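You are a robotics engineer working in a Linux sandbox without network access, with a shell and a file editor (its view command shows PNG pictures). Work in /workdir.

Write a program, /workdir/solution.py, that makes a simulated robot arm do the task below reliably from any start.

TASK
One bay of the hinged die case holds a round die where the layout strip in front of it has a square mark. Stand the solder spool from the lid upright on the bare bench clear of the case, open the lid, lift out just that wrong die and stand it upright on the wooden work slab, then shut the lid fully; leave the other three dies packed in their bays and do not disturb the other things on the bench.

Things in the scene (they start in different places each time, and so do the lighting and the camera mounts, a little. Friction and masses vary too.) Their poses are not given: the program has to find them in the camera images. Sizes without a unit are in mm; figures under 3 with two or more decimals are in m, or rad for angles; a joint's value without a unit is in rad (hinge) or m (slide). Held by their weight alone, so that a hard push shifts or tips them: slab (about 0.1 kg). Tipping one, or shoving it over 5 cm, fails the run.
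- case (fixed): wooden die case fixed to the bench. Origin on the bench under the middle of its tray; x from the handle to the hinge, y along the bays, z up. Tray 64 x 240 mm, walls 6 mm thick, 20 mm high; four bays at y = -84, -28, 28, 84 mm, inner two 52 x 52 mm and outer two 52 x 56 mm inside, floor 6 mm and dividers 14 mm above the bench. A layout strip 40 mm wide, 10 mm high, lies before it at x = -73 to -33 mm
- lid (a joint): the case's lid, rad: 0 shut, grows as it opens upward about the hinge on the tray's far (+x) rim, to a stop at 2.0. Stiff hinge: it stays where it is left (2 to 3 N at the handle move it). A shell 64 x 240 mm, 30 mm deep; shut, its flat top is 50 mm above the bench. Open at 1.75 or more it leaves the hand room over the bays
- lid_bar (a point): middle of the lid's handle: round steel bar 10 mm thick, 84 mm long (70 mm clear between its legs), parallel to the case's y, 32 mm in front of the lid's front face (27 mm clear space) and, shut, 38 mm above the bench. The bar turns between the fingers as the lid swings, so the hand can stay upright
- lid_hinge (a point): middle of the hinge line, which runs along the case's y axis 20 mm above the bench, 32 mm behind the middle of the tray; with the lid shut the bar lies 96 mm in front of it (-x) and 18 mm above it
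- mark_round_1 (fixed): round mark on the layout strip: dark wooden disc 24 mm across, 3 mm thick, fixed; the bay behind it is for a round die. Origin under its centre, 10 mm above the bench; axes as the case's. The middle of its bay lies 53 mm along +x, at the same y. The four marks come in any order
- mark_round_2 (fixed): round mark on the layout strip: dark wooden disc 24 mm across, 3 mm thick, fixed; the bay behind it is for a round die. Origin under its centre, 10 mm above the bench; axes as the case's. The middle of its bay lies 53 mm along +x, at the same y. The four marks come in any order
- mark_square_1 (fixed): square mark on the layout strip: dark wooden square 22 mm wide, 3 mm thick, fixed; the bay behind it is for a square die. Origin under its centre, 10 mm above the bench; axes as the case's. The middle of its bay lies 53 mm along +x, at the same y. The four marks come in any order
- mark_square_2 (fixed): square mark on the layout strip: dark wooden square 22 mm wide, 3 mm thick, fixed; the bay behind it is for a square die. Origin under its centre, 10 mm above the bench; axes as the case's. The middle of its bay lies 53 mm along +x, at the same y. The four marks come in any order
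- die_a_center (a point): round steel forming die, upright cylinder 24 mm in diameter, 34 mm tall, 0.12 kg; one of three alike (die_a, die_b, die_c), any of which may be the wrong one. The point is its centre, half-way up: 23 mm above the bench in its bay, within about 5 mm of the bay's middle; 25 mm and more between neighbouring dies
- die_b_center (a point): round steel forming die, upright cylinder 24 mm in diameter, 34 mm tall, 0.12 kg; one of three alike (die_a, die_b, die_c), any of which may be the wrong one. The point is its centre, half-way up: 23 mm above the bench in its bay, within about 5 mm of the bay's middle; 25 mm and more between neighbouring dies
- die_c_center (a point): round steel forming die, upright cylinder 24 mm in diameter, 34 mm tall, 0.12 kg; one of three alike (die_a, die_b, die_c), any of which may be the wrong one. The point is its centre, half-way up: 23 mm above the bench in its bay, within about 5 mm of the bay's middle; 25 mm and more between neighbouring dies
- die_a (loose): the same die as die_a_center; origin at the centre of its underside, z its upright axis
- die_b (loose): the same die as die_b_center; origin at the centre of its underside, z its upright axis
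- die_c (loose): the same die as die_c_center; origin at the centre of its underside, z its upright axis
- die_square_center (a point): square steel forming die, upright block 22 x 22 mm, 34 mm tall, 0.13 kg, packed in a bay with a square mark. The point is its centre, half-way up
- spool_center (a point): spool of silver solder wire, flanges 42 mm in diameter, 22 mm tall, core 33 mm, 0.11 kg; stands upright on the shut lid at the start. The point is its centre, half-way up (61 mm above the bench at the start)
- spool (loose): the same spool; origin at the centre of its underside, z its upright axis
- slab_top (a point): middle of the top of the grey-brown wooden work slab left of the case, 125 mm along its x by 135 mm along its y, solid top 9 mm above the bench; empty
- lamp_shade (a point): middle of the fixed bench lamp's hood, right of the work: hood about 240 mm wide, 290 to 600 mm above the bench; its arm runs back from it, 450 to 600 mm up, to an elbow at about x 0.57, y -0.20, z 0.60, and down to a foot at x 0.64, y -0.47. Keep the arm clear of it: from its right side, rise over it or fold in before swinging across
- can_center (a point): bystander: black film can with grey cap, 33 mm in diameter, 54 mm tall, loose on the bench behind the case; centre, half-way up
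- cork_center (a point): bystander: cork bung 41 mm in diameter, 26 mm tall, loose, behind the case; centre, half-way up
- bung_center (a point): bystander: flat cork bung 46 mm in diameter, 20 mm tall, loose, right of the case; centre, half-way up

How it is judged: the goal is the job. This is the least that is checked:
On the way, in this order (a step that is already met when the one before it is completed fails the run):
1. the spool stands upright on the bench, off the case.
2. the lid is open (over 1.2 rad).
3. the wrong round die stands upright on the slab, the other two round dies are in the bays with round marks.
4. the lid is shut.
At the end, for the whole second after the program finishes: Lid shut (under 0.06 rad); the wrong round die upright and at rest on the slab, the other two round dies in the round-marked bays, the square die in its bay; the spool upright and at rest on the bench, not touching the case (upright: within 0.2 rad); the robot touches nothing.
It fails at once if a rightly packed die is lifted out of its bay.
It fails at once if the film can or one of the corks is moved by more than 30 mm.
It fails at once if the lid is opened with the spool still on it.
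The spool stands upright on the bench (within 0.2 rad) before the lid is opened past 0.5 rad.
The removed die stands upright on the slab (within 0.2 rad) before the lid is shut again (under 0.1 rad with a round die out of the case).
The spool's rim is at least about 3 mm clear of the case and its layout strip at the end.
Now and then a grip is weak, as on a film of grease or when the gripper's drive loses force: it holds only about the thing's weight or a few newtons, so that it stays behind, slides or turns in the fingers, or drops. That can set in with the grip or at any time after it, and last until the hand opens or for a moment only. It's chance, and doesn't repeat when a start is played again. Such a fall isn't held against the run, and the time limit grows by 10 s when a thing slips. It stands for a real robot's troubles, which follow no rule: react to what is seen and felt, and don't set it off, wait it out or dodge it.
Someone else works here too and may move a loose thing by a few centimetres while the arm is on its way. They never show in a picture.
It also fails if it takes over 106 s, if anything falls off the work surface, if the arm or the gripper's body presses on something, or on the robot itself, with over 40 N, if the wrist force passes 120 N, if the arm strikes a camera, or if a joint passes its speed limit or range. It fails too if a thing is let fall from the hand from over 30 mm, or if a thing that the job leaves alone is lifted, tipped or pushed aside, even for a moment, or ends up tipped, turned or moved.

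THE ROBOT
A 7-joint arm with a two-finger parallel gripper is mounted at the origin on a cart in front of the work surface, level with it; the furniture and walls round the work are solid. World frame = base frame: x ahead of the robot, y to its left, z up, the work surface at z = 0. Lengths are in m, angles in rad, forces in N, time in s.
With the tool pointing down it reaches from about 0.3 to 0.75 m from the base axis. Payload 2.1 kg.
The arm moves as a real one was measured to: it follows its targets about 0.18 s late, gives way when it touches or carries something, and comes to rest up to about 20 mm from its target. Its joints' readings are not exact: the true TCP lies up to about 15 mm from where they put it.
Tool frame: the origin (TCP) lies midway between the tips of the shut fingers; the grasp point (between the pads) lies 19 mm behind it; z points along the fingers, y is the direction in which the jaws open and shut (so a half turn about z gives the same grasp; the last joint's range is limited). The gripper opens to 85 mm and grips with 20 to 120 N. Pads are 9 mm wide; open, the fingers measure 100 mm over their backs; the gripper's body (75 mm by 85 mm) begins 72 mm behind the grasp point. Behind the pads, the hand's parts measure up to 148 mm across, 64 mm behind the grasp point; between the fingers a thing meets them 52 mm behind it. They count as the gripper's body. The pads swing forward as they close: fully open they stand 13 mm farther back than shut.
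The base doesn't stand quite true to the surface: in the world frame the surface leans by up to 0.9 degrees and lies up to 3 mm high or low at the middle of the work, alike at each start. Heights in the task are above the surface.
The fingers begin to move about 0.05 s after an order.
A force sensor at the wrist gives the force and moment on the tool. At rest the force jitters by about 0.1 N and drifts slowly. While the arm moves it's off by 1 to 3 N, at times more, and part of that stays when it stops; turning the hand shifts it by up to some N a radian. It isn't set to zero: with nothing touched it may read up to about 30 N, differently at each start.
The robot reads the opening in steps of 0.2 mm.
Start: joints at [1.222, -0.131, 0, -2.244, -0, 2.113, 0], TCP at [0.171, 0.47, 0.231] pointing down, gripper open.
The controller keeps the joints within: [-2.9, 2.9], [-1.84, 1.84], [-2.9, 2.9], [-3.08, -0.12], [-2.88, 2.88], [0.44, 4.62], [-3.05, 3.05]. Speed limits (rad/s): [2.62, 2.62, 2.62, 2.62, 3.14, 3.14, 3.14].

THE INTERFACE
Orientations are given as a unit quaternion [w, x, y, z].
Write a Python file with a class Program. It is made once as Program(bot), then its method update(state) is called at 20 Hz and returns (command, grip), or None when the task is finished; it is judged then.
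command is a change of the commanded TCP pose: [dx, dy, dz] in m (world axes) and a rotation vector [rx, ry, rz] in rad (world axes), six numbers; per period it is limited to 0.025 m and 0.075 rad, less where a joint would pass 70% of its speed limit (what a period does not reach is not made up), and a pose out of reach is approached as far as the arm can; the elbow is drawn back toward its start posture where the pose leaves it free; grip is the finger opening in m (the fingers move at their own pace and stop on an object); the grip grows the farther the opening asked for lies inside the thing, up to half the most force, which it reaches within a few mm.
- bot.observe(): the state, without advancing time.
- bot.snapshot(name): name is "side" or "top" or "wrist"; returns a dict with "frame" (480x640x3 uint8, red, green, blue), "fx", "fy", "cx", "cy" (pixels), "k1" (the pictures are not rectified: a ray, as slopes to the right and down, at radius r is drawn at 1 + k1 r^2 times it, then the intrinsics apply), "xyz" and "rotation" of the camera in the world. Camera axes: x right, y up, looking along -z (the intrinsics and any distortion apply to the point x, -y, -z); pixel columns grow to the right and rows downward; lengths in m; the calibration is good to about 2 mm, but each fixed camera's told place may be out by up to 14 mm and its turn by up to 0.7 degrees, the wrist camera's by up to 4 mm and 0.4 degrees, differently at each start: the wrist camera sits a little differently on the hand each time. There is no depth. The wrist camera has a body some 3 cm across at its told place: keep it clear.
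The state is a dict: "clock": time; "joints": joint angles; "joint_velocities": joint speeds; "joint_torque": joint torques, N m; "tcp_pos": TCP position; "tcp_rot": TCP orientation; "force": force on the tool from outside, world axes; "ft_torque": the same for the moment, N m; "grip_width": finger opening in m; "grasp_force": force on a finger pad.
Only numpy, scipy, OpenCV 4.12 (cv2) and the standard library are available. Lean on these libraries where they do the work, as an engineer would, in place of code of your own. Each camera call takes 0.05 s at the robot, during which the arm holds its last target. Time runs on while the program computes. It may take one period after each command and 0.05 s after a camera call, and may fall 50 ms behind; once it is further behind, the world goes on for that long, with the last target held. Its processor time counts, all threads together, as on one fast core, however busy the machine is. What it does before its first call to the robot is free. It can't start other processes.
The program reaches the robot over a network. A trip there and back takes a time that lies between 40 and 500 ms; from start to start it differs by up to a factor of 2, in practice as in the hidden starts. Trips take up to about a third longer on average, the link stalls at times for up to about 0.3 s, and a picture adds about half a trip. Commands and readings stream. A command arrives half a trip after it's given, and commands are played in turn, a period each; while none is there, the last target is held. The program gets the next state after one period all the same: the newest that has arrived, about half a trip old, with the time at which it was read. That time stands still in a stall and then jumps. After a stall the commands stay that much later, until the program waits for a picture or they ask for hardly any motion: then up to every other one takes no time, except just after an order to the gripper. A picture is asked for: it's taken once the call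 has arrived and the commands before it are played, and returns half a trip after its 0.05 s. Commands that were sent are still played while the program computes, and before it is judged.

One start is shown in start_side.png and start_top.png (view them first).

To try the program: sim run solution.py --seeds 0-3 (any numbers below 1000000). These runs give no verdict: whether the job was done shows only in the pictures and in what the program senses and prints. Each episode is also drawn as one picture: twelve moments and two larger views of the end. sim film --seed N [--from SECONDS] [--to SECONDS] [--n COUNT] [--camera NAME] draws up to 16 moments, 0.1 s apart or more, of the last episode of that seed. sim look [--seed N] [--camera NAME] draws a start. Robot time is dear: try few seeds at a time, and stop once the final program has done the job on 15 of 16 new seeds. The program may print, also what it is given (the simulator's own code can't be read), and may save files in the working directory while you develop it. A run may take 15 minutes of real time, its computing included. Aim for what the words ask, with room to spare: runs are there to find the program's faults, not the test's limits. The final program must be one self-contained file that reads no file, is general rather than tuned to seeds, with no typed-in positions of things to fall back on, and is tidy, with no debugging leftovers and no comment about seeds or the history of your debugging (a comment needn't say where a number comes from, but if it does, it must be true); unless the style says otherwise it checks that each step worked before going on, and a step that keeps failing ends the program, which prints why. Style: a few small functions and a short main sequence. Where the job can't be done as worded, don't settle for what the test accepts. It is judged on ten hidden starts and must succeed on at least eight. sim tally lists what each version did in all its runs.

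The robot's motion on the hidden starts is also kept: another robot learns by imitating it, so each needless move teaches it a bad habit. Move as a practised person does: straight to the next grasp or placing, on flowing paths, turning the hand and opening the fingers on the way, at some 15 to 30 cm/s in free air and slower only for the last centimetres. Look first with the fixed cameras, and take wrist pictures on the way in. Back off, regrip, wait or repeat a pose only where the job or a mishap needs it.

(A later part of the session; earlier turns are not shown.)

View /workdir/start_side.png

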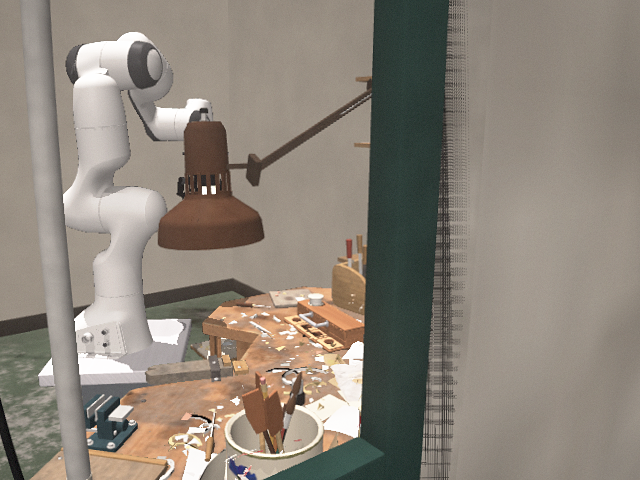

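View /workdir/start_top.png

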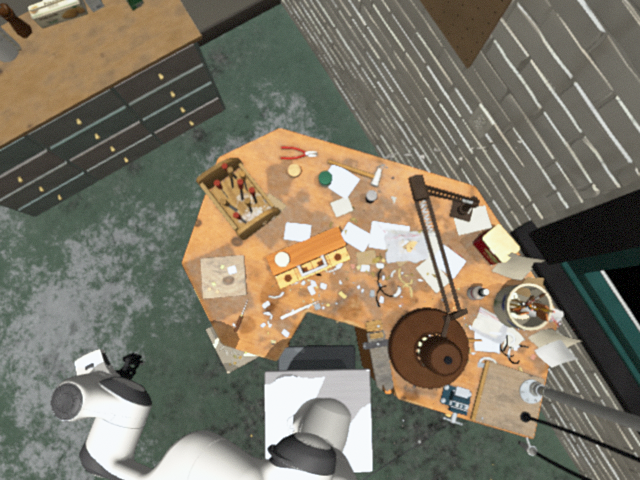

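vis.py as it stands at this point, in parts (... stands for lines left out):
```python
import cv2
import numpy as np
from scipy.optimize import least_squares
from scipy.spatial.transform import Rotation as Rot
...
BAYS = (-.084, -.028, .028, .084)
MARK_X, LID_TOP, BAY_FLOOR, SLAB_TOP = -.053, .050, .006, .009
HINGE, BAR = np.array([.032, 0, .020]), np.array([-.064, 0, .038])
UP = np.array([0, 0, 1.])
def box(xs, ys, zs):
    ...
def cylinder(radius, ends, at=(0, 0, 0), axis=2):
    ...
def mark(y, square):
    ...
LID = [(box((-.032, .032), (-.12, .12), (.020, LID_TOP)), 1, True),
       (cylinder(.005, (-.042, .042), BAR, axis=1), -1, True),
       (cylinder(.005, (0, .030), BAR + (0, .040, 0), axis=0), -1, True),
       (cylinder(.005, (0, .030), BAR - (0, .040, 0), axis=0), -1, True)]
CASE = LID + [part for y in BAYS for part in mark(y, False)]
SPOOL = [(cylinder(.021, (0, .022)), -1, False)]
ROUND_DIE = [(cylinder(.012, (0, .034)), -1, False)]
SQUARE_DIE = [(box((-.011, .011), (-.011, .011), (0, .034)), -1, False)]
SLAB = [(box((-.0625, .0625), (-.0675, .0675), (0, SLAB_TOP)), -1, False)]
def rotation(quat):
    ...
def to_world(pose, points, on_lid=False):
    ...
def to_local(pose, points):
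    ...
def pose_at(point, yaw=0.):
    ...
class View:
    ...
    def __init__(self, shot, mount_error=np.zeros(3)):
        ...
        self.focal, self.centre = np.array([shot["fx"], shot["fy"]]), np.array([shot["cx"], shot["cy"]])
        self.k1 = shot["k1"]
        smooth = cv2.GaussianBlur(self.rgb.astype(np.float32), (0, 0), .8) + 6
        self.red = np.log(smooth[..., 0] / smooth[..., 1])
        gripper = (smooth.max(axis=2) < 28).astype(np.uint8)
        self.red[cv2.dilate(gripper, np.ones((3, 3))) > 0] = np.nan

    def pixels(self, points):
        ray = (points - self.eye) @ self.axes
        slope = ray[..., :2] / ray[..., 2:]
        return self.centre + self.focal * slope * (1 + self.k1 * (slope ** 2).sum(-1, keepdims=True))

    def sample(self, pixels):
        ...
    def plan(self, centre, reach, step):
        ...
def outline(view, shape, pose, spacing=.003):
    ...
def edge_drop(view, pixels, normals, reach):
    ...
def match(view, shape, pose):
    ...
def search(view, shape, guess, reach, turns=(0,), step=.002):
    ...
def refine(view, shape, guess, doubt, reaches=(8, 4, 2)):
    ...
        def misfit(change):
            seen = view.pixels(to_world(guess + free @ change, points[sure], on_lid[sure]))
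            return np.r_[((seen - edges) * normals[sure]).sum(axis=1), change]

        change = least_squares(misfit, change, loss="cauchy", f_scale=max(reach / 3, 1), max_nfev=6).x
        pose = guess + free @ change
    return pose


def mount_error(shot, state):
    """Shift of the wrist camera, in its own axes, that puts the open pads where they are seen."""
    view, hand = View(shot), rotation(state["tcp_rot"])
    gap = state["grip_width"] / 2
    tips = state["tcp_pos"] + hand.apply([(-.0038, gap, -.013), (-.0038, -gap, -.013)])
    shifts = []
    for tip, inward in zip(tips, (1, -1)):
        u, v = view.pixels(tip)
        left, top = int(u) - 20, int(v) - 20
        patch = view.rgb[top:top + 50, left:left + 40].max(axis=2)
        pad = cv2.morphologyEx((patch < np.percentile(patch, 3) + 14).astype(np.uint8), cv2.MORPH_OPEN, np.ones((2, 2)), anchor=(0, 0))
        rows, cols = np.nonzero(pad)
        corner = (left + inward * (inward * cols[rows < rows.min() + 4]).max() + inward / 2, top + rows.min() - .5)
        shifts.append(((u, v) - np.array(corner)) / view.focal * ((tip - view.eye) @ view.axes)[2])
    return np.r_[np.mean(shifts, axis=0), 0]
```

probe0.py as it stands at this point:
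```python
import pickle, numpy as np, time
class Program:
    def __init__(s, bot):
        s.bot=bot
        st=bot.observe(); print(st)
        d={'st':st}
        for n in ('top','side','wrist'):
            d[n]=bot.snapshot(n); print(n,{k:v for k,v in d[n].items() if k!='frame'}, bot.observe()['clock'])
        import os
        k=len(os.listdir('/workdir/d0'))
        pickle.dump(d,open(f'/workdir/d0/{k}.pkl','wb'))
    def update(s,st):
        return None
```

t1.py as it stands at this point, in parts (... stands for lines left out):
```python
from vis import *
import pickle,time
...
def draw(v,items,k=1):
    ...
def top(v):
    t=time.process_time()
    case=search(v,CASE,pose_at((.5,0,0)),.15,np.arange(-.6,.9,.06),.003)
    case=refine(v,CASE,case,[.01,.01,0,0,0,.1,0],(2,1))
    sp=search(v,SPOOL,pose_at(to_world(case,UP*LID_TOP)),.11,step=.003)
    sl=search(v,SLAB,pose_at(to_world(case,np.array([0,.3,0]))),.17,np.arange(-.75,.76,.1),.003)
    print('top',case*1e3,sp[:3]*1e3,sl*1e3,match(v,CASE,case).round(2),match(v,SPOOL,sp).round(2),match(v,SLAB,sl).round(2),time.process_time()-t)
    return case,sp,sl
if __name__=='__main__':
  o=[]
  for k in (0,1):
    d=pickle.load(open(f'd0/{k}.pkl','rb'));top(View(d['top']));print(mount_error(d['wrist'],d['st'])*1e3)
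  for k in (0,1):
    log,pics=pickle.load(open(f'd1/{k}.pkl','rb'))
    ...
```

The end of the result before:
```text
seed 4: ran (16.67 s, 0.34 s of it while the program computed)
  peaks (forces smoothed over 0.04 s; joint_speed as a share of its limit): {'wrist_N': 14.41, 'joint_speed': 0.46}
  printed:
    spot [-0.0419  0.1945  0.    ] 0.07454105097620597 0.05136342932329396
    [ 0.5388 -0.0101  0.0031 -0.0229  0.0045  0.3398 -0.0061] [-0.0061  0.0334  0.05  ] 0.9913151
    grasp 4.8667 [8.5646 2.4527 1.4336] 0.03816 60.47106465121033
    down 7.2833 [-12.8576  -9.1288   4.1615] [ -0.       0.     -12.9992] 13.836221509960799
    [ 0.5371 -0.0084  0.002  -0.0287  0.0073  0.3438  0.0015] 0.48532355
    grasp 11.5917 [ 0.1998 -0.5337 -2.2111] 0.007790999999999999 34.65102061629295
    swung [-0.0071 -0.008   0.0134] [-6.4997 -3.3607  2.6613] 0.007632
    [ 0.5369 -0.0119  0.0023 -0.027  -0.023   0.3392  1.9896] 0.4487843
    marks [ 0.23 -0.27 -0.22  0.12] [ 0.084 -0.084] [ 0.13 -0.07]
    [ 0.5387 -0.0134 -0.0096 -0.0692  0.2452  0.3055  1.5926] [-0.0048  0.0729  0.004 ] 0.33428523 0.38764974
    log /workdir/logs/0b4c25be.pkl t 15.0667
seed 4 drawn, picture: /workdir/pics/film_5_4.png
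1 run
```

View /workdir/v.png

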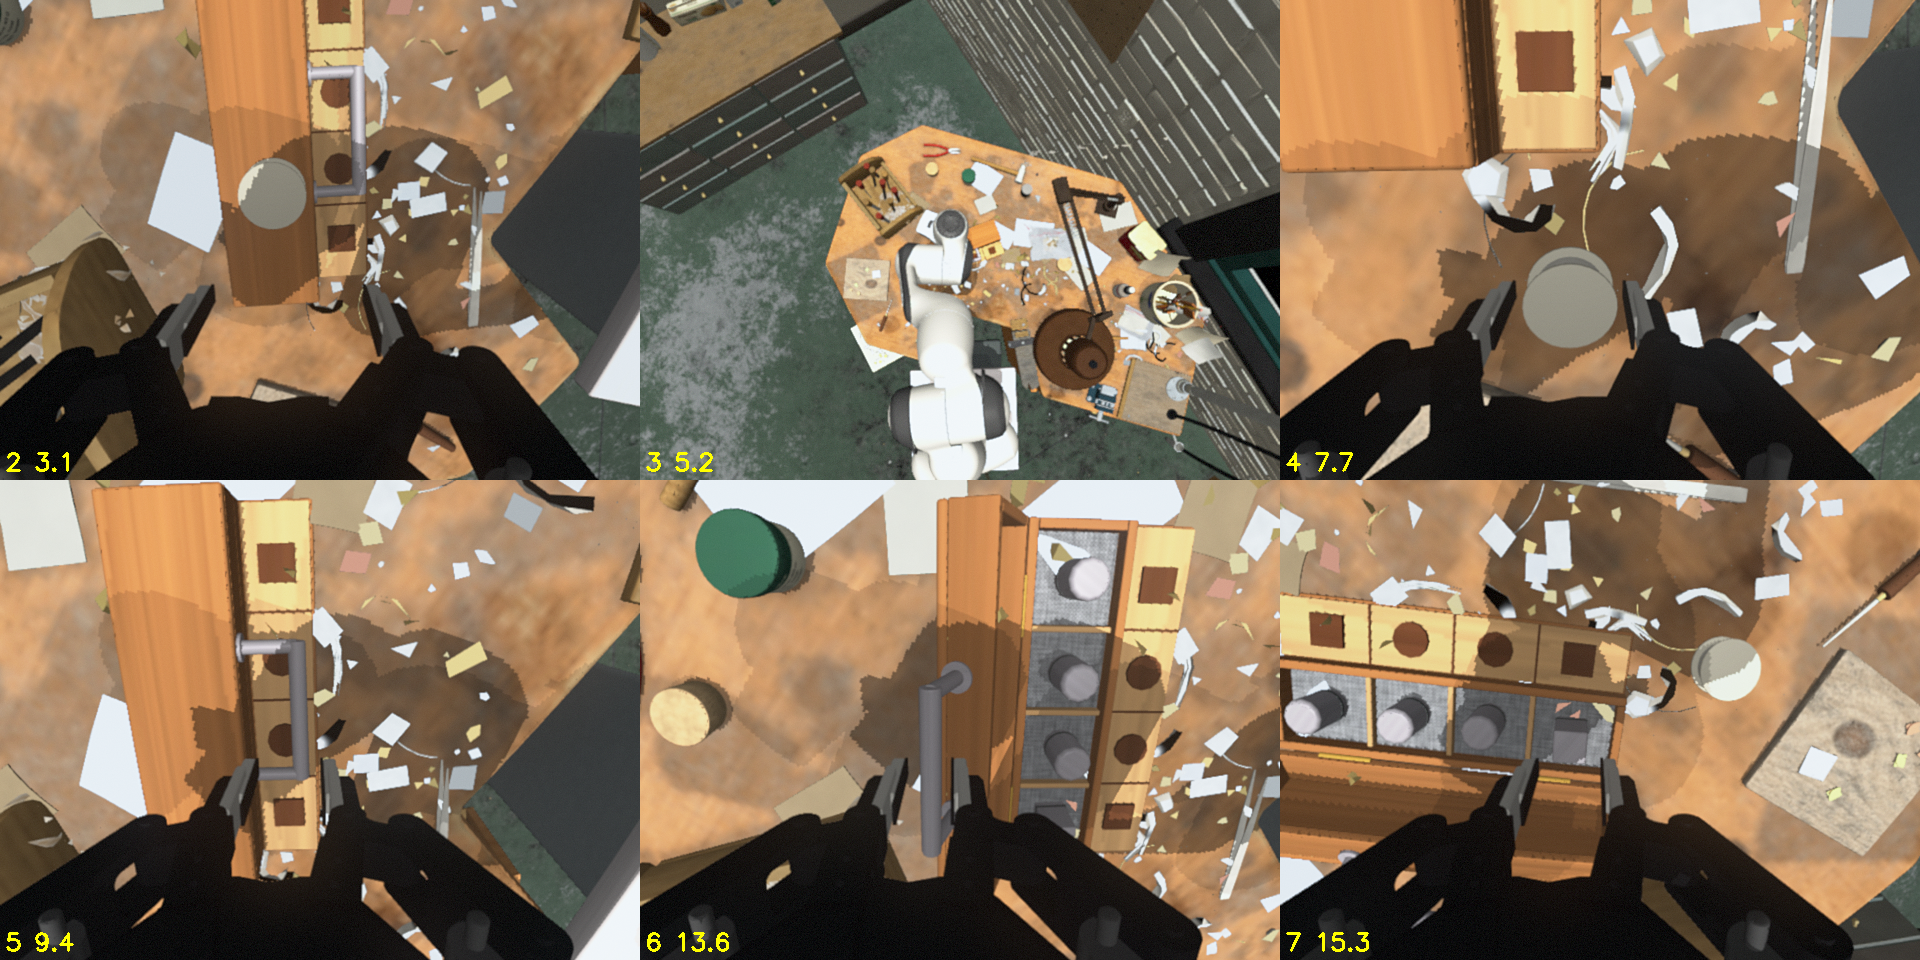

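```bash
cd /workdir; cat > tr.py <<'E'
import sys,pickle,numpy as np
np.set_printoptions(precision=1,suppress=True,linewidth=200)
log,pics=pickle.load(open(sys.argv[1],'rb'))
for i,(st,aim,trim,g,yaw) in enumerate(log):
    if float(sys.argv[2])<=st['clock']<=float(sys.argv[3]) and i%int(sys.argv[4])==0:
        print('%.2f'%st['clock'],aim*1e3,(st['tcp_pos']-aim)*1e3,'trim',trim*1e3,'F',st['force']-log[0][0]['force'],'%.0f %.1f %.0f'%(g*1e3,st['grip_width']*1e3,st['grasp_force']))
E
python3 tr.py logs/0b4c25be.pkl 2 16 2; python3 -c "
import pickle,cv2,numpy as np
log,pics=pickle.load(open('logs/0b4c25be.pkl','rb'))
o=[]
for f in (pics[7][1]['frame'][170:310,0:380],np.rot90(pics[6][1]['frame'][10:390,350:490])):
  L=np.log(cv2.GaussianBlur(f.astype(np.float32),(0,0),1)+4)
  o+=[f[...,::-1],np.hstack([cv2.cvtColor(x.clip(0,255).astype(np.uint8),8) for x in [(L[...,0]-L[...,1])*1500+128]])]
cv2.imwrite('w.png',cv2.resize(np.vstack(o),None,fx=3.3,fy=3.3,interpolation=cv2.INTER_CUBIC))
"
```

View /workdir/w.png

```text
2.01 [434.9 183.9 179.2] [-66.5  67.2  16.9] trim [-0.7 -1.4  3.3] F [ 0.3 -0.7  1.4] 70 70.0 0
2.12 [453.8 163.6 175.7] [-67.1  65.5  16.2] trim [-0.1 -0.7  2.3] F [-0.5 -0.4  1.2] 70 70.0 0
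2.21 [472.6 143.2 172.1] [-70.1  66.6  15.4] trim [0.8 0.3 1.5] F [-0.4 -0.3  0.9] 70 70.0 0
2.31 [485.8 120.4 166.3] [-64.9  68.1  16.8] trim [1.8 1.4 1. ] F [ 0.5  0.6 -0.4] 70 70.0 0
2.41 [491.5  94.7 157.4] [-51.8  72.8  21.5] trim [2.9 2.5 0.6] F [ 0.3 -0.7 -0.9] 70 70.0 0
2.51 [496.7  68.8 148.4] [-38.5  79.   26.4] trim [4.  3.5 0.3] F [ 0.5 -1.5  0.2] 70 70.0 0
2.61 [500.8  48.3 141.2] [-26.1  79.1  27.9] trim [4.9 4.1 0.1] F [ 1.2 -0.8  1.1] 70 70.0 0
2.72 [503.5  35.  136.5] [-16.1  67.6  23.2] trim [5.2 4.2 0. ] F [ 1.1 -0.1  0.2] 70 70.0 0
2.81 [504.3  30.6 135. ] [-10.2  49.7  15.4] trim [5.1 4.1 0.3] F [ 0.7 -1.  -0.3] 70 70.0 0
3.17 [507.4  28.8 128.7] [-3.7 -0.6  2.5] trim [5.1 4.6 1. ] F [ 1.3 -1.6 -0.1] 70 70.0 0
3.27 [513.3  25.4 116.7] [-9.   4.  14.9] trim [5.4 5.2 1.1] F [ 1.3 -0.7 -0.2] 70 70.0 0
3.37 [518.4  22.4 103.3] [-13.7   9.6  28.7] trim [5.6 5.2 1.2] F [ 1.4 -0.1  0.4] 70 70.0 0
3.47 [521.2  20.8  89.1] [-15.   13.   41.2] trim [5.7 4.8 1.4] F [ 0.9 -0.4  0.2] 70 70.0 0
3.57 [521.8  20.4  74.6] [-11.8  12.6  49.6] trim [5.6 3.8 1.5] F [ 1.3 -0.4  1.3] 70 70.0 0
3.67 [521.8  20.4  66.3] [-7.2  9.3 46.6] trim [5.6 2.7 1.4] F [ 0.3 -0.9 -0.1] 70 70.0 0
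3.77 [521.8  20.4  60.3] [-3.4  5.5 37.9] trim [5.6 1.9 1.4] F [ 1.2 -0.7  0.3] 70 70.0 0
3.88 [521.8  20.4  54.3] [-1.5  2.7 26.5] trim [5.8 1.3 1.5] F [ 0.7 -0.3 -1.2] 70 70.0 0
3.97 [521.8  20.4  54.3] [-1.4  1.1 14. ] trim [6.  1.  1.5] F [ 0.9 -1.4 -1.4] 70 70.0 0
3.97 [521.8  20.4  54.3] [-1.4  1.1 14. ] trim [6.2 0.8 1.2] F [ 0.9 -1.4 -1.4] 70 70.0 0
3.97 [521.8  20.4  54.3] [-1.4  1.1 14. ] trim [6.5 0.6 0.1] F [ 0.9 -1.4 -1.4] 70 70.0 0
4.27 [521.8  20.4  54.3] [-0.6 -0.5 -2.4] trim [6.5 0.6 0.1] F [ 1.1 -0.7 -0.6] 34 70.0 0
4.37 [521.8  20.4  54.3] [ 0.2 -0.6 -2. ] trim [6.5 0.6 0.1] F [ 1.  -0.7 -0.1] 34 70.0 0
4.47 [521.8  20.4  54.3] [ 1.2 -0.1 -1.6] trim [6.5 0.6 0.1] F [ 0.9 -0.5  0. ] 34 70.0 0
4.57 [521.8  20.4  54.3] [ 1.6  0.3 -1.7] trim [6.5 0.6 0.1] F [ 1.1 -0.4 -0.3] 34 66.5 0
4.67 [521.8  20.4  54.3] [ 4.7  1.2 -0.5] trim [6.5 0.6 0.1] F [ 1.3 -0.8  3.1] 34 51.7 3
4.78 [521.8  20.4  54.3] [8.4 2.4 1.5] trim [6.5 0.6 0.1] F [ 2.6 -0.7  0.6] 34 38.2 60
4.87 [521.8  20.4  57.1] [ 8.6  2.5 -1.3] trim [ 6.   0.3 -0. ] F [-0.6 -0.4  6.7] 34 38.2 60
5.33 [521.3  21.3  66.9] [  9.1   1.7 -11.1] trim [ 4.9 -0.3 -0.1] F [-0.1 -1.1  6.5] 34 38.2 60
5.42 [517.1  27.8  76.9] [ 13.2  -4.8 -21.1] trim [ 3.8 -0.8 -0.1] F [-0.4 -0.7  4.9] 34 38.2 60
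5.53 [505.3  46.7  79.3] [ 25.2 -23.8 -23.3] trim [ 2.7 -1.4 -0.1] F [ 0.8 -0.7 -1. ] 34 38.2 60
5.62 [490.4  70.4  79.3] [ 39.6 -47.  -22.2] trim [ 1.6 -1.9  0.5] F [ 1.2 -1.2 -2.2] 34 38.0 60
5.73 [475.4  94.1  79.3] [ 51.2 -65.5 -17.3] trim [ 0.5 -2.7  1.6] F [ 2.9 -2.5 -1. ] 34 38.0 60
5.83 [460.5 117.8  79.3] [ 58.3 -77.5 -12.5] trim [-0.6 -3.7  2.7] F [ 1.9 -2.8 -1. ] 34 38.0 60
5.92 [445.6 141.5  79.3] [ 58.7 -80.3  -8.8] trim [-1.7 -4.6  3.8] F [ 1.2 -2.7 -1.7] 34 38.0 60
6.03 [435.6 157.4  70.1] [ 50.4 -70.2   2.8] trim [-2.8 -5.3  4.9] F [ 1.2 -1.4 -1.1] 34 38.0 60
6.13 [434.4 159.3  49.4] [ 30.7 -43.7  25.3] trim [-3.4 -5.7  6. ] F [ 1.3 -0.1 -2.4] 34 38.0 60
6.23 [434.4 159.3  34.2] [ 12.5 -19.9  41.3] trim [-3.6 -5.7  6.5] F [ 0.6  0.3 -0.8] 34 38.0 60
6.33 [434.4 159.3  26.6] [-0.3 -3.8 45. ] trim [-2.8 -6.4  5.8] F [-0.6  1.5 -0.4] 34 38.0 60
6.43 [434.4 159.3  20.6] [-9.2  2.2 39.4] trim [-1.7 -7.5  4.8] F [-0.5  0.4 -1.8] 34 38.0 60
6.53 [434.4 159.3  15.8] [-12.9  -0.2  31.6] trim [-0.6 -8.2  4.4] F [ 1.  -0.8 -1.8] 34 38.0 60
6.62 [434.4 159.3  11.8] [-14.1  -3.3  23.2] trim [-0.6 -8.2  4.4] F [ 0.7 -0.5 -1.9] 34 38.0 60
6.72 [434.4 159.3   7.8] [-13.7  -5.6  17.6] trim [-0.6 -8.2  4.4] F [ 0.7 -0.  -1.8] 34 38.0 60
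6.83 [434.4 159.3   3.8] [-13.6  -7.4  14.6] trim [-0.6 -8.2  4.4] F [ 1.  -0.5 -1.7] 34 38.0 60
6.92 [434.4 159.3  -0.2] [-13.6  -8.4  14.1] trim [-0.6 -8.2  4.4] F [ 1.5 -0.4 -1.2] 34 38.0 60
7.03 [434.4 159.3  -4.2] [-13.4  -8.8  14.6] trim [-0.6 -8.2  4.4] F [ 1.  -0.7 -1.3] 34 38.0 60
7.12 [434.4 159.3  -8.2] [-13.3  -9.   16. ] trim [-0.6 -8.2  4.4] F [ 1.3 -1.  -1.5] 34 38.0 60
7.23 [434.4 159.3 -12.2] [-12.9  -9.1  17.1] trim [-0.6 -8.2  4.4] F [-6.2 -3.7 15.5] 34 38.0 72
7.33 [434.4 159.3   3. ] [-12.9  -9.1   2. ] trim [-0.6 -8.2  4.4] F [-5.9 -3.  11.7] 60 38.0 68
7.42 [434.4 159.3   3. ] [-12.9  -9.1   2. ] trim [-0.6 -8.2  4.4] F [-5.8 -3.2 12.5] 60 38.0 69
7.74 [434.4 159.3  10.2] [-11.5  -8.5  -4.5] trim [ 0.5 -7.1  3.7] F [ 1.1 -0.8  0. ] 60 59.9 0
7.83 [434.4 159.3  24.5] [-11.3  -8.5 -18.7] trim [ 1.6 -6.   3.7] F [ 1.1 -0.7 -0.1] 60 59.9 0
7.93 [434.4 159.3  40.7] [-11.   -8.3 -34.7] trim [ 2.7 -4.9  3.7] F [ 0.7 -0.4 -0.4] 60 59.9 0
8.04 [434.4 159.3  48. ] [ -8.5  -6.9 -40. ] trim [ 3.8 -3.8  3.7] F [ 0.9 -0.8 -0.7] 60 59.9 0
8.13 [434.4 159.3  55.2] [ -6.3  -5.3 -41.6] trim [ 4.9 -2.7  4. ] F [ 0.8 -1.1 -1.5] 30 59.9 0
8.23 [434.7 158.1  68.3] [ -4.3  -2.  -42.9] trim [ 5.9 -1.8  4.8] F [ 1.7 -0.9 -0. ] 30 59.9 0
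8.33 [437.1 147.7  78.9] [ -4.   10.6 -39.8] trim [ 6.3 -1.5  5.3] F [ 1.2  0.3 -0.1] 30 47.9 0
8.43 [442.9 122.2  80.2] [ -8.7  37.5 -29.7] trim [ 6.4 -1.6  5.3] F [ 0.4 -0.6 -0.2] 30 32.9 0
8.53 [449.2  95.   80.3] [-14.2  64.7 -19. ] trim [ 6.3 -1.8  5.3] F [-0.4 -0.3 -0.6] 30 30.1 0
8.64 [455.5  67.7  80.4] [-17.6  85.3  -7.5] trim [ 6.  -2.   5.1] F [ 1.   0.6 -0.1] 30 30.1 0
8.74 [461.8  40.4  80.5] [-18.2  95.5  -0.4] trim [ 5.4 -2.3  4.5] F [0.6 1.1 0.2] 30 30.1 0
8.83 [468.1  13.1  80.6] [-17.5  98.4   2.1] trim [ 4.3 -2.6  3.7] F [1.1 1.6 0.1] 30 30.1 0
8.93 [473.3  -9.5  80.7] [-16.   89.9   2.3] trim [ 3.3 -2.8  3.1] F [ 2.5  0.4 -0.1] 30 30.1 0
9.04 [476.8 -24.5  80.8] [-13.   71.8   3.3] trim [ 2.5 -3.   2.3] F [ 0.2 -1.   0.7] 30 30.1 0
9.13 [478.2 -30.6  80.8] [-9.  51.8  4.6] trim [ 1.9 -3.2  1.3] F [ 1.6 -2.2  1.5] 30 30.1 0
9.45 [477.7 -30.1  73.6] [ 0.7 -4.1 10.1] trim [ 1.5 -2.7  0.3] F [ 1.3 -1.8  0. ] 30 30.1 0
9.54 [477.1 -29.3  59.9] [ 1.7 -6.  22.6] trim [ 1.2 -1.6 -0.8] F [ 0.8 -0.6  0.3] 30 30.1 0
9.65 [476.8 -28.9  45.3] [ 1.4 -5.9 35.7] trim [ 0.9 -0.5 -1.7] F [ 1.2 -1.1  0.8] 30 30.1 0
9.74 [476.8 -28.8  37.3] [-0.3 -4.9 39.8] trim [ 1.   0.6 -2.1] F [ 0.8 -1.4  1.3] 30 30.1 0
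9.84 [476.8 -28.8  31.3] [-0.5 -2.9 37. ] trim [ 1.3  1.4 -2.2] F [ 1.  -1.1  1.3] 30 30.1 0
9.95 [476.8 -28.8  25.6] [-0.1  0.1 28. ] trim [ 1.4  1.5 -2.2] F [ 0.7 -1.6  0.1] 30 30.1 0
10.04 [476.8 -28.8  25.6] [-0.7  2.  15.1] trim [ 1.5  1.2 -2.2] F [-0.2 -1.  -1.2] 30 30.1 0
10.14 [476.8 -28.8  25.6] [-1.7  3.   4.1] trim [ 1.8  0.6 -2.2] F [ 1.2 -0.3 -0.5] 30 30.1 0
10.24 [476.8 -28.8  25.6] [-2.5  3.1 -3. ] trim [ 2.3 -0.1 -1.7] F [ 1.1  0.1 -0.9] 30 30.1 0
10.35 [476.8 -28.8  25.6] [-3.   2.6 -5.8] trim [ 3.  -0.7 -0.6] F [ 1.1 -0.5 -0.8] 30 30.1 0
10.45 [476.8 -28.8  25.6] [-2.9  2.  -5.8] trim [ 3.6 -1.2  0.5] F [ 0.8 -0.7 -0.1] 30 30.1 0
10.54 [476.8 -28.8  25.6] [-2.9  1.4 -5.9] trim [ 4.2 -1.5  1.6] F [ 0.8 -0.7  0.2] 30 30.1 0
10.64 [476.8 -28.8  25.6] [-2.6  0.8 -5.7] trim [ 4.8 -1.7  2.7] F [ 0.9 -0.8 -0.1] 30 30.1 0
10.74 [476.8 -28.8  25.6] [-1.7  0.4 -5.2] trim [ 5.3 -1.9  3.8] F [ 0.8 -1.  -0.3] 30 30.1 0
10.84 [476.8 -28.8  25.6] [-0.5  0.2 -4.6] trim [ 5.4 -1.9  4.8] F [ 1.  -1.  -0.1] 30 30.1 0
10.95 [476.8 -28.8  25.6] [ 0.9  0.2 -3.9] trim [ 5.3 -2.   5.7] F [ 1.1 -0.6  0.1] 30 30.1 0
11.05 [476.8 -28.8  25.6] [ 2.   0.2 -3.3] trim [ 4.9 -2.   6.5] F [ 0.7 -0.4  0.2] 30 30.1 0
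11.14 [476.8 -28.8  25.6] [ 2.8  0.3 -2.9] trim [ 4.6 -2.   6.8] F [ 1.1 -0.7 -0.1] 7 30.1 0
11.24 [476.8 -28.8  25.6] [ 3.1  0.4 -2.7] trim [ 4.6 -2.   6.8] F [-0.  -0.7 -0.5] 7 30.1 0
11.35 [476.8 -28.8  25.6] [ 3.2  0.4 -2.7] trim [ 4.6 -2.   6.8] F [ 0.7 -0.8 -0.4] 7 24.0 0
11.44 [476.8 -28.8  25.6] [ 1.  -0.2 -2.8] trim [ 4.6 -2.   6.8] F [-8.3 -4.1  7.7] 7 10.5 5
11.54 [476.8 -28.8  25.6] [ 0.2 -0.6 -2.2] trim [ 4.6 -2.   6.8] F [-2.  -0.5 -1.5] 7 7.8 35
11.65 [478.3 -28.1  32.6] [-1.3 -1.3 -9.3] trim [ 4.6 -2.   6.8] F [-1.7 -1.7  0.1] 7 7.8 35
11.74 [482.6 -26.1  46. ] [ -5.7  -3.2 -22.7] trim [ 4.6 -2.   6.8] F [-2.  -1.4  1.2] 7 7.8 35
11.85 [489.7 -23.2  60.1] [-12.7  -6.1 -36.7] trim [ 4.6 -2.   6.8] F [-0.8 -2.2 -3.3] 7 7.8 34
11.95 [498.7 -19.5  72.7] [-21.5  -9.7 -48.1] trim [ 4.6 -2.   6.8] F [-1.4 -3.4 -4.1] 7 7.8 34
12.04 [509.7 -15.3  83.6] [-31.5 -13.7 -53.9] trim [ 4.6 -2.   6.8] F [-2.3 -4.7 -5.6] 7 7.8 34
12.14 [522.2 -10.5  92.4] [-41.4 -17.6 -52.4] trim [ 4.6 -2.   6.8] F [-3.6 -5.5 -5.1] 7 7.8 34
12.25 [535.8  -5.4  98.9] [-49.3 -20.8 -44.2] trim [ 4.6 -2.   6.8] F [-4.  -3.9 -4.2] 7 7.8 34
12.34 [550.3  -0.1 102.9] [-56.  -23.5 -34.9] trim [ 4.6 -2.   6.8] F [-4.9 -5.3 -0.6] 7 7.6 33
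12.45 [565.3   5.3 104.4] [-58.8 -24.8 -21.7] trim [ 4.6 -2.   6.8] F [-3.3 -5.3 -2.5] 7 7.6 33
12.54 [580.3  10.6 103.2] [-60.8 -25.7  -9.6] trim [ 4.6 -2.   6.8] F [-1.2 -5.7 -4.4] 7 7.6 32
12.64 [595.   15.8  99.5] [-61.2 -26.1   2.3] trim [ 4.6 -2.   6.8] F [-2.5 -4.8 -2.8] 7 7.6 32
12.74 [605.6  19.4  95. ] [-58.4 -25.3  11.8] trim [ 4.6 -2.   6.8] F [-4.2 -4.4 -0.5] 7 7.6 32
12.85 [610.7  21.2  92.3] [-47.8 -21.7  17.5] trim [ 4.6 -2.   6.8] F [-4.  -4.5  4. ] 7 7.6 32
12.94 [615.6  22.8  89.2] [-38.4 -18.6  20.9] trim [ 4.6 -2.   6.8] F [-3.  -5.2  1.9] 7 7.6 31
13.04 [617.7  23.5  87.8] [-26.  -14.4  20.2] trim [ 4.6 -2.   6.8] F [-1.1 -3.9  4.7] 7 7.6 31
13.14 [617.7  23.5  87.8] [-14.9 -10.7  16.8] trim [ 4.6 -2.   6.8] F [-1.3 -3.6  4.2] 7 7.6 31
13.24 [617.7  23.5  87.8] [-7.1 -8.  13.4] trim [ 4.6 -2.   6.8] F [-1.3 -2.9  4.2] 30 7.6 31
13.35 [617.7  23.5  87.8] [-2.2 -6.4 10.2] trim [ 4.6 -2.   6.8] F [-1.8 -3.   4. ] 30 7.6 31
13.72 [617.7  23.5  95. ] [ 0.6  0.2 -4.2] trim [ 4.5 -1.5  6. ] F [ 0.9 -0.6 -0.1] 30 30.1 0
13.82 [617.7  23.5 109.3] [  0.8   0.3 -18.6] trim [ 4.3 -1.6  6. ] F [ 1.  -1.  -0.3] 30 30.1 0
13.93 [616.4  24.  126.4] [  3.   -0.1 -34.9] trim [ 4.  -1.7  6.1] F [ 0.7 -0.8 -0.3] 30 30.1 0
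14.02 [608.3  27.4 136. ] [ 14.   -3.1 -41.7] trim [ 3.2 -1.8  6.1] F [ 0.2 -0.6  0.1] 30 30.1 0
14.12 [592.8  33.7 137.8] [ 31.8  -8.9 -36. ] trim [ 2.1 -2.   6.1] F [ 2.   0.1 -1.6] 30 30.1 0
14.22 [575.7  40.6 137.8] [ 47.9 -15.7 -22.3] trim [ 1.  -2.3  6.1] F [ 0.9 -1.3 -0.6] 30 30.1 0
14.32 [558.7  47.5 137.8] [ 61.6 -20.5  -8.8] trim [-0.1 -2.6  6. ] F [ 1.2 -0.8 -0.1] 30 30.1 0
14.42 [541.6  54.5 137.8] [ 68.7 -22.    1.3] trim [-1.2 -3.1  5.1] F [ 2.1 -1.1  1.7] 30 30.1 0
14.52 [524.5  61.4 137.8] [ 67.5 -21.2   4.9] trim [-2.3 -3.9  4. ] F [ 0.6 -1.4  1.7] 30 30.1 0
14.62 [511.7  66.7 133.2] [ 58.8 -17.4   9.4] trim [-2.9 -5.   2.9] F [-0.1  0.7  1. ] 30 30.1 0
14.72 [506.6  68.7 120.3] [ 45.2 -12.2  20.6] trim [-3.4 -6.1  2. ] F [-0.3  0.9 -0.9] 30 30.1 0
14.82 [506.5  68.8 101.9] [28.5 -6.6 36.7] trim [-3.8 -7.1  1.7] F [-0.6 -0.3 -0.3] 30 30.1 0
14.93 [506.5  68.8  88.5] [11.2 -1.9 45. ] trim [-4.  -7.8  1.5] F [-0.5  1.4  0.1] 30 30.1 0
15.02 [506.5  68.8  84.9] [ 1.1 -0.6 39.8] trim [-3.5 -8.1  1.2] F [-0.8  1.2  0.4] 30 30.1 0
```

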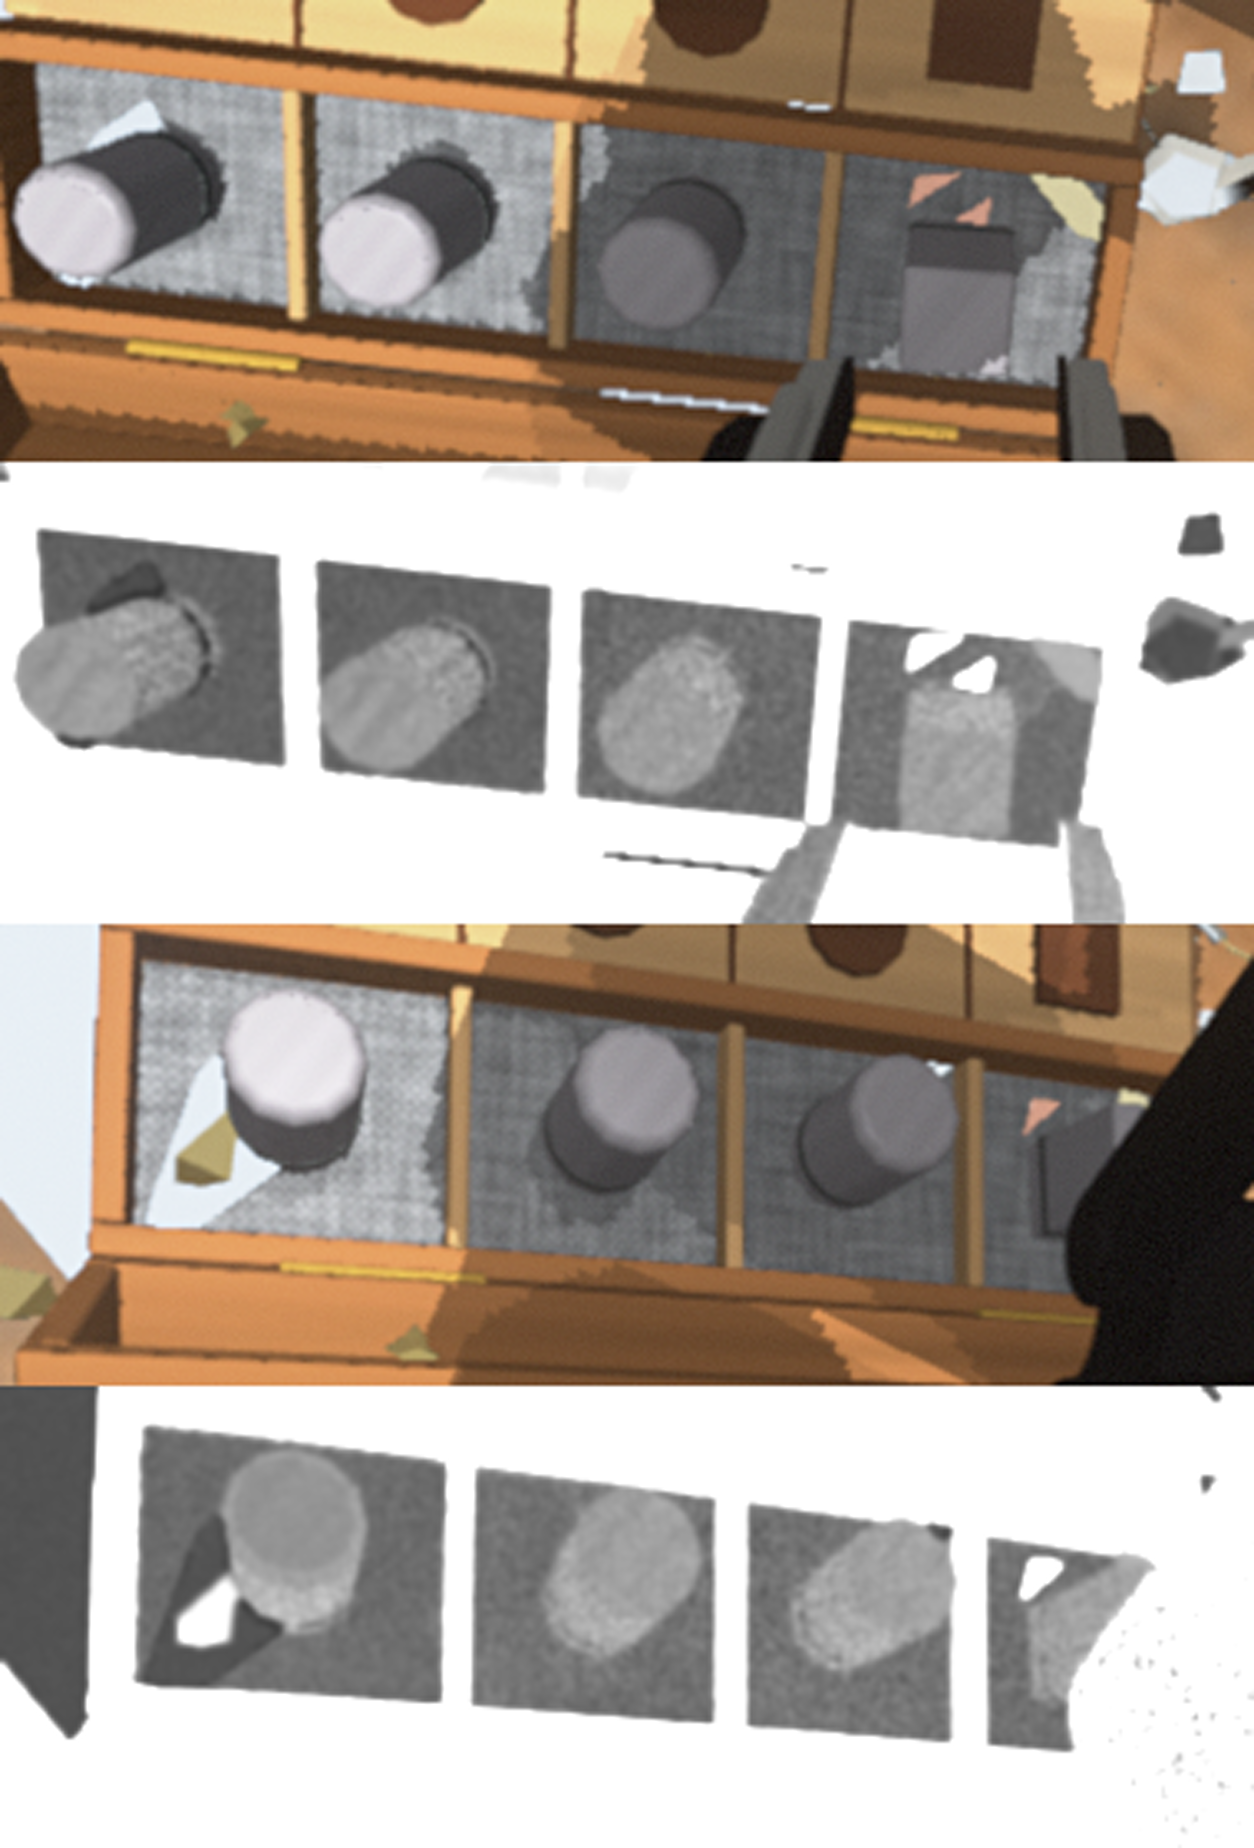

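```bash
cd /workdir; python3 - <<'E'
s=open('vis.py').read()
s=s.replace('''SPOOL = [''','''TRAY = [(box((-.032, -.026), (-.12, .12), (.010, .020)), 1, False)] + [
    (box((-.026, .026), (y - .002, y + .002), (BAY_FLOOR, .014)), 1, False) for y in (-.056, 0, .056)]
SPOOL = [''')
s=s.replace('''    def pixels(self''','''    def tuned_to(self, steel):
        """The same view with steel of that redness as its greyest colour, to tell it from the bays' lining."""
        view = copy(self)
        unlike = np.minimum(6 * np.abs(self.red - np.float32(steel)), .25)
        view.red = cv2.medianBlur(np.nan_to_num(unlike, nan=.25), 5) + 0 * self.red
        return view

    def pixels(self''')
s=s.replace('''            return np.r_[((seen - edges) * normals[sure]).sum(axis=1), change]

        change = least_squares(misfit, change, loss="cauchy", f_scale=max(reach / 3, 1), max_nfev=6).x
''','''            miss = ((seen - edges) * normals[sure]).sum(axis=1) / max(reach / 3, 1)
            return np.r_[np.sign(miss) * np.sqrt(np.log1p(miss ** 2)), change]

        change = least_squares(misfit, change, max_nfev=6).x
''')
s='from copy import copy\n'+s
i=s.index('def mount_error')
s=s[:i]+'''def mount_error(shot, state):
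    """Shift of the wrist camera, in its own axes, that puts the open pads' corners where they are seen."""
    view, gap = View(shot), state["grip_width"] / 2
    tips = state["tcp_pos"] + rotation(state["tcp_rot"]).apply([(-.0038, gap, -.013), (-.0038, -gap, -.013)])
    corners = []
    for (u, v), inward in zip(view.pixels(tips).astype(int), (1, -1)):
        patch = cv2.resize(view.rgb[v - 20:v + 30, u - 20:u + 20].max(axis=2), None, fx=4, fy=4)
        black, floor = np.percentile(patch, (4, 40))
        _, blobs, stats, _ = cv2.connectedComponentsWithStats((patch < black + .4 * (floor - black)).astype(np.uint8))
        rows, cols = np.nonzero(blobs == 1 + stats[1:, cv2.CC_STAT_AREA].argmax())
        face = np.mean([inward * (inward * cols[rows == rows.min() + down]).max() for down in range(8, 32)])
        corners.append(np.array([u, v]) - 20.375 + np.array([face + inward / 2, rows.min() - 1.5]) / 4)
    fit = least_squares(lambda shift: (view.pixels(tips - view.axes @ shift) - corners).ravel(), np.zeros(3))
    print(fit.fun.round(1))
    return fit.x if np.abs(fit.fun).max() < 2 and np.linalg.norm(fit.x) < .008 else np.zeros(3)
'''
open('vis.py','w').write(s)
E
cat > t2.py <<'E'
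from vis import *
from t1 import draw
import pickle
np.set_printoptions(precision=2,suppress=True,linewidth=200)
for k in (0,1):
    d=pickle.load(open(f'd0/{k}.pkl','rb'));print(mount_error(d['wrist'],d['st'])*1e3)
    log,pics=pickle.load(open(f'd1/{k}.pkl','rb'));print(mount_error(pics[2][1],pics[2][2])*1e3)
log,pics=pickle.load(open('logs/0b4c25be.pkl','rb'))
me=mount_error(pics[1][1],pics[1][2]);print(me*1e3)
case=np.array([0.5371,-0.0084,0.002,-0.0287,0.0073,0.3438,1.92]);o=[]
for i in (6,7):
    v=View(pics[i][1],me)
    case=refine(v,CASE+TRAY,case,(.005,.005,.005,.002,.002,.01,.1 if i==6 else 0));print(case*1e3,match(v,CASE+TRAY,case))
    fl=v.sample(v.pixels(to_world(case,box(np.linspace(-.022,.022,12),np.linspace(-.11,.11,60),[BAY_FLOOR])))[None])
    lin=np.percentile(fl[fl<.12],30);print('lining',lin)
    sv=v.tuned_to(lin+.047);it=[(CASE+TRAY,case)]
    for y in BAYS:
        r=[]
        for sh,t in ((ROUND_DIE,(0,)),(SQUARE_DIE,(-.2,0,.2))):
            d=search(sv,sh,pose_at(to_world(case,np.array([0,y,BAY_FLOOR])),case[5]),.014,t,.001)
            d=refine(sv,sh,d,(.005,.005,0,0,0,.1*(len(t)>1),0),(3,2));r.append((match(sv,sh,d),sh,d))
        print(y,match(v,mark(y,True),case)-match(v,mark(y,False),case),r[0][0],r[1][0],to_local(case,r[0][2][:3])*1e3,r[1][2][5]-case[5])
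        it.append(max(r,key=lambda a:a[0])[1:])
    o.append(np.hstack([draw(v,it,2)[:760,:1280],cv2.cvtColor(cv2.resize((np.nan_to_num(sv.red)*1000).astype(np.uint8),None,fx=1,fy=760/480),8)]))
cv2.imwrite('v.png',np.vstack(o))
E
python3 t2.py
```

View /workdir/v.png

```text
[ 0.  -0.4  0.   0.4]
[-2.69 -2.43  1.24]
[-0.   0.7 -0.  -0.7]
[-2.23 -2.4  -0.88]
[ 0.  -0.6  0.   0.6]
[ 1.24 -1.73  0.39]
[-0.   0.2 -0.  -0.2]
[-1.65 -0.24  2.53]
[ 0.  -0.3  0.   0.3]
[-1.52  1.5  -2.25]
[ 539.23  -12.51    5.38  -26.76    6.3   339.02 1933.49] 0.57900715
lining -0.009138771
-0.084 0.14854133 0.59094924 0.35955128 [ -3.13 -86.27   5.92] -0.008977057240547037
-0.028 -0.17590833 0.7790955 0.38417804 [ -1.77 -26.93   6.02] -0.34808057476501186
0.028 -0.18605414 0.6832824 0.42198956 [-3.5  26.84  5.95] 0.4382102648360107
0.084 0.06129843 0.33699825 0.32931808 [-3.35 85.36  6.02] -0.1657928356046009
[ 540.43  -10.51    7.61  -27.9     5.41  340.48 1933.49] 0.41372395
lining -0.0146975
-0.084 0.11157787 0.469721 0.27632383 [  4.33 -92.63   5.78] 0.16785513104373234
-0.028 -0.29827684 0.60043555 0.31985566 [  3.38 -31.18   5.93] 0.2390929857847484
0.028 -0.285462 0.6426603 0.38893047 [-1.86 27.1   5.96] -0.3617907612045951
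0.084 0.13539934 0.7591098 0.76844126 [ 0.18 85.3   6.04] 0.04714511364221907
```

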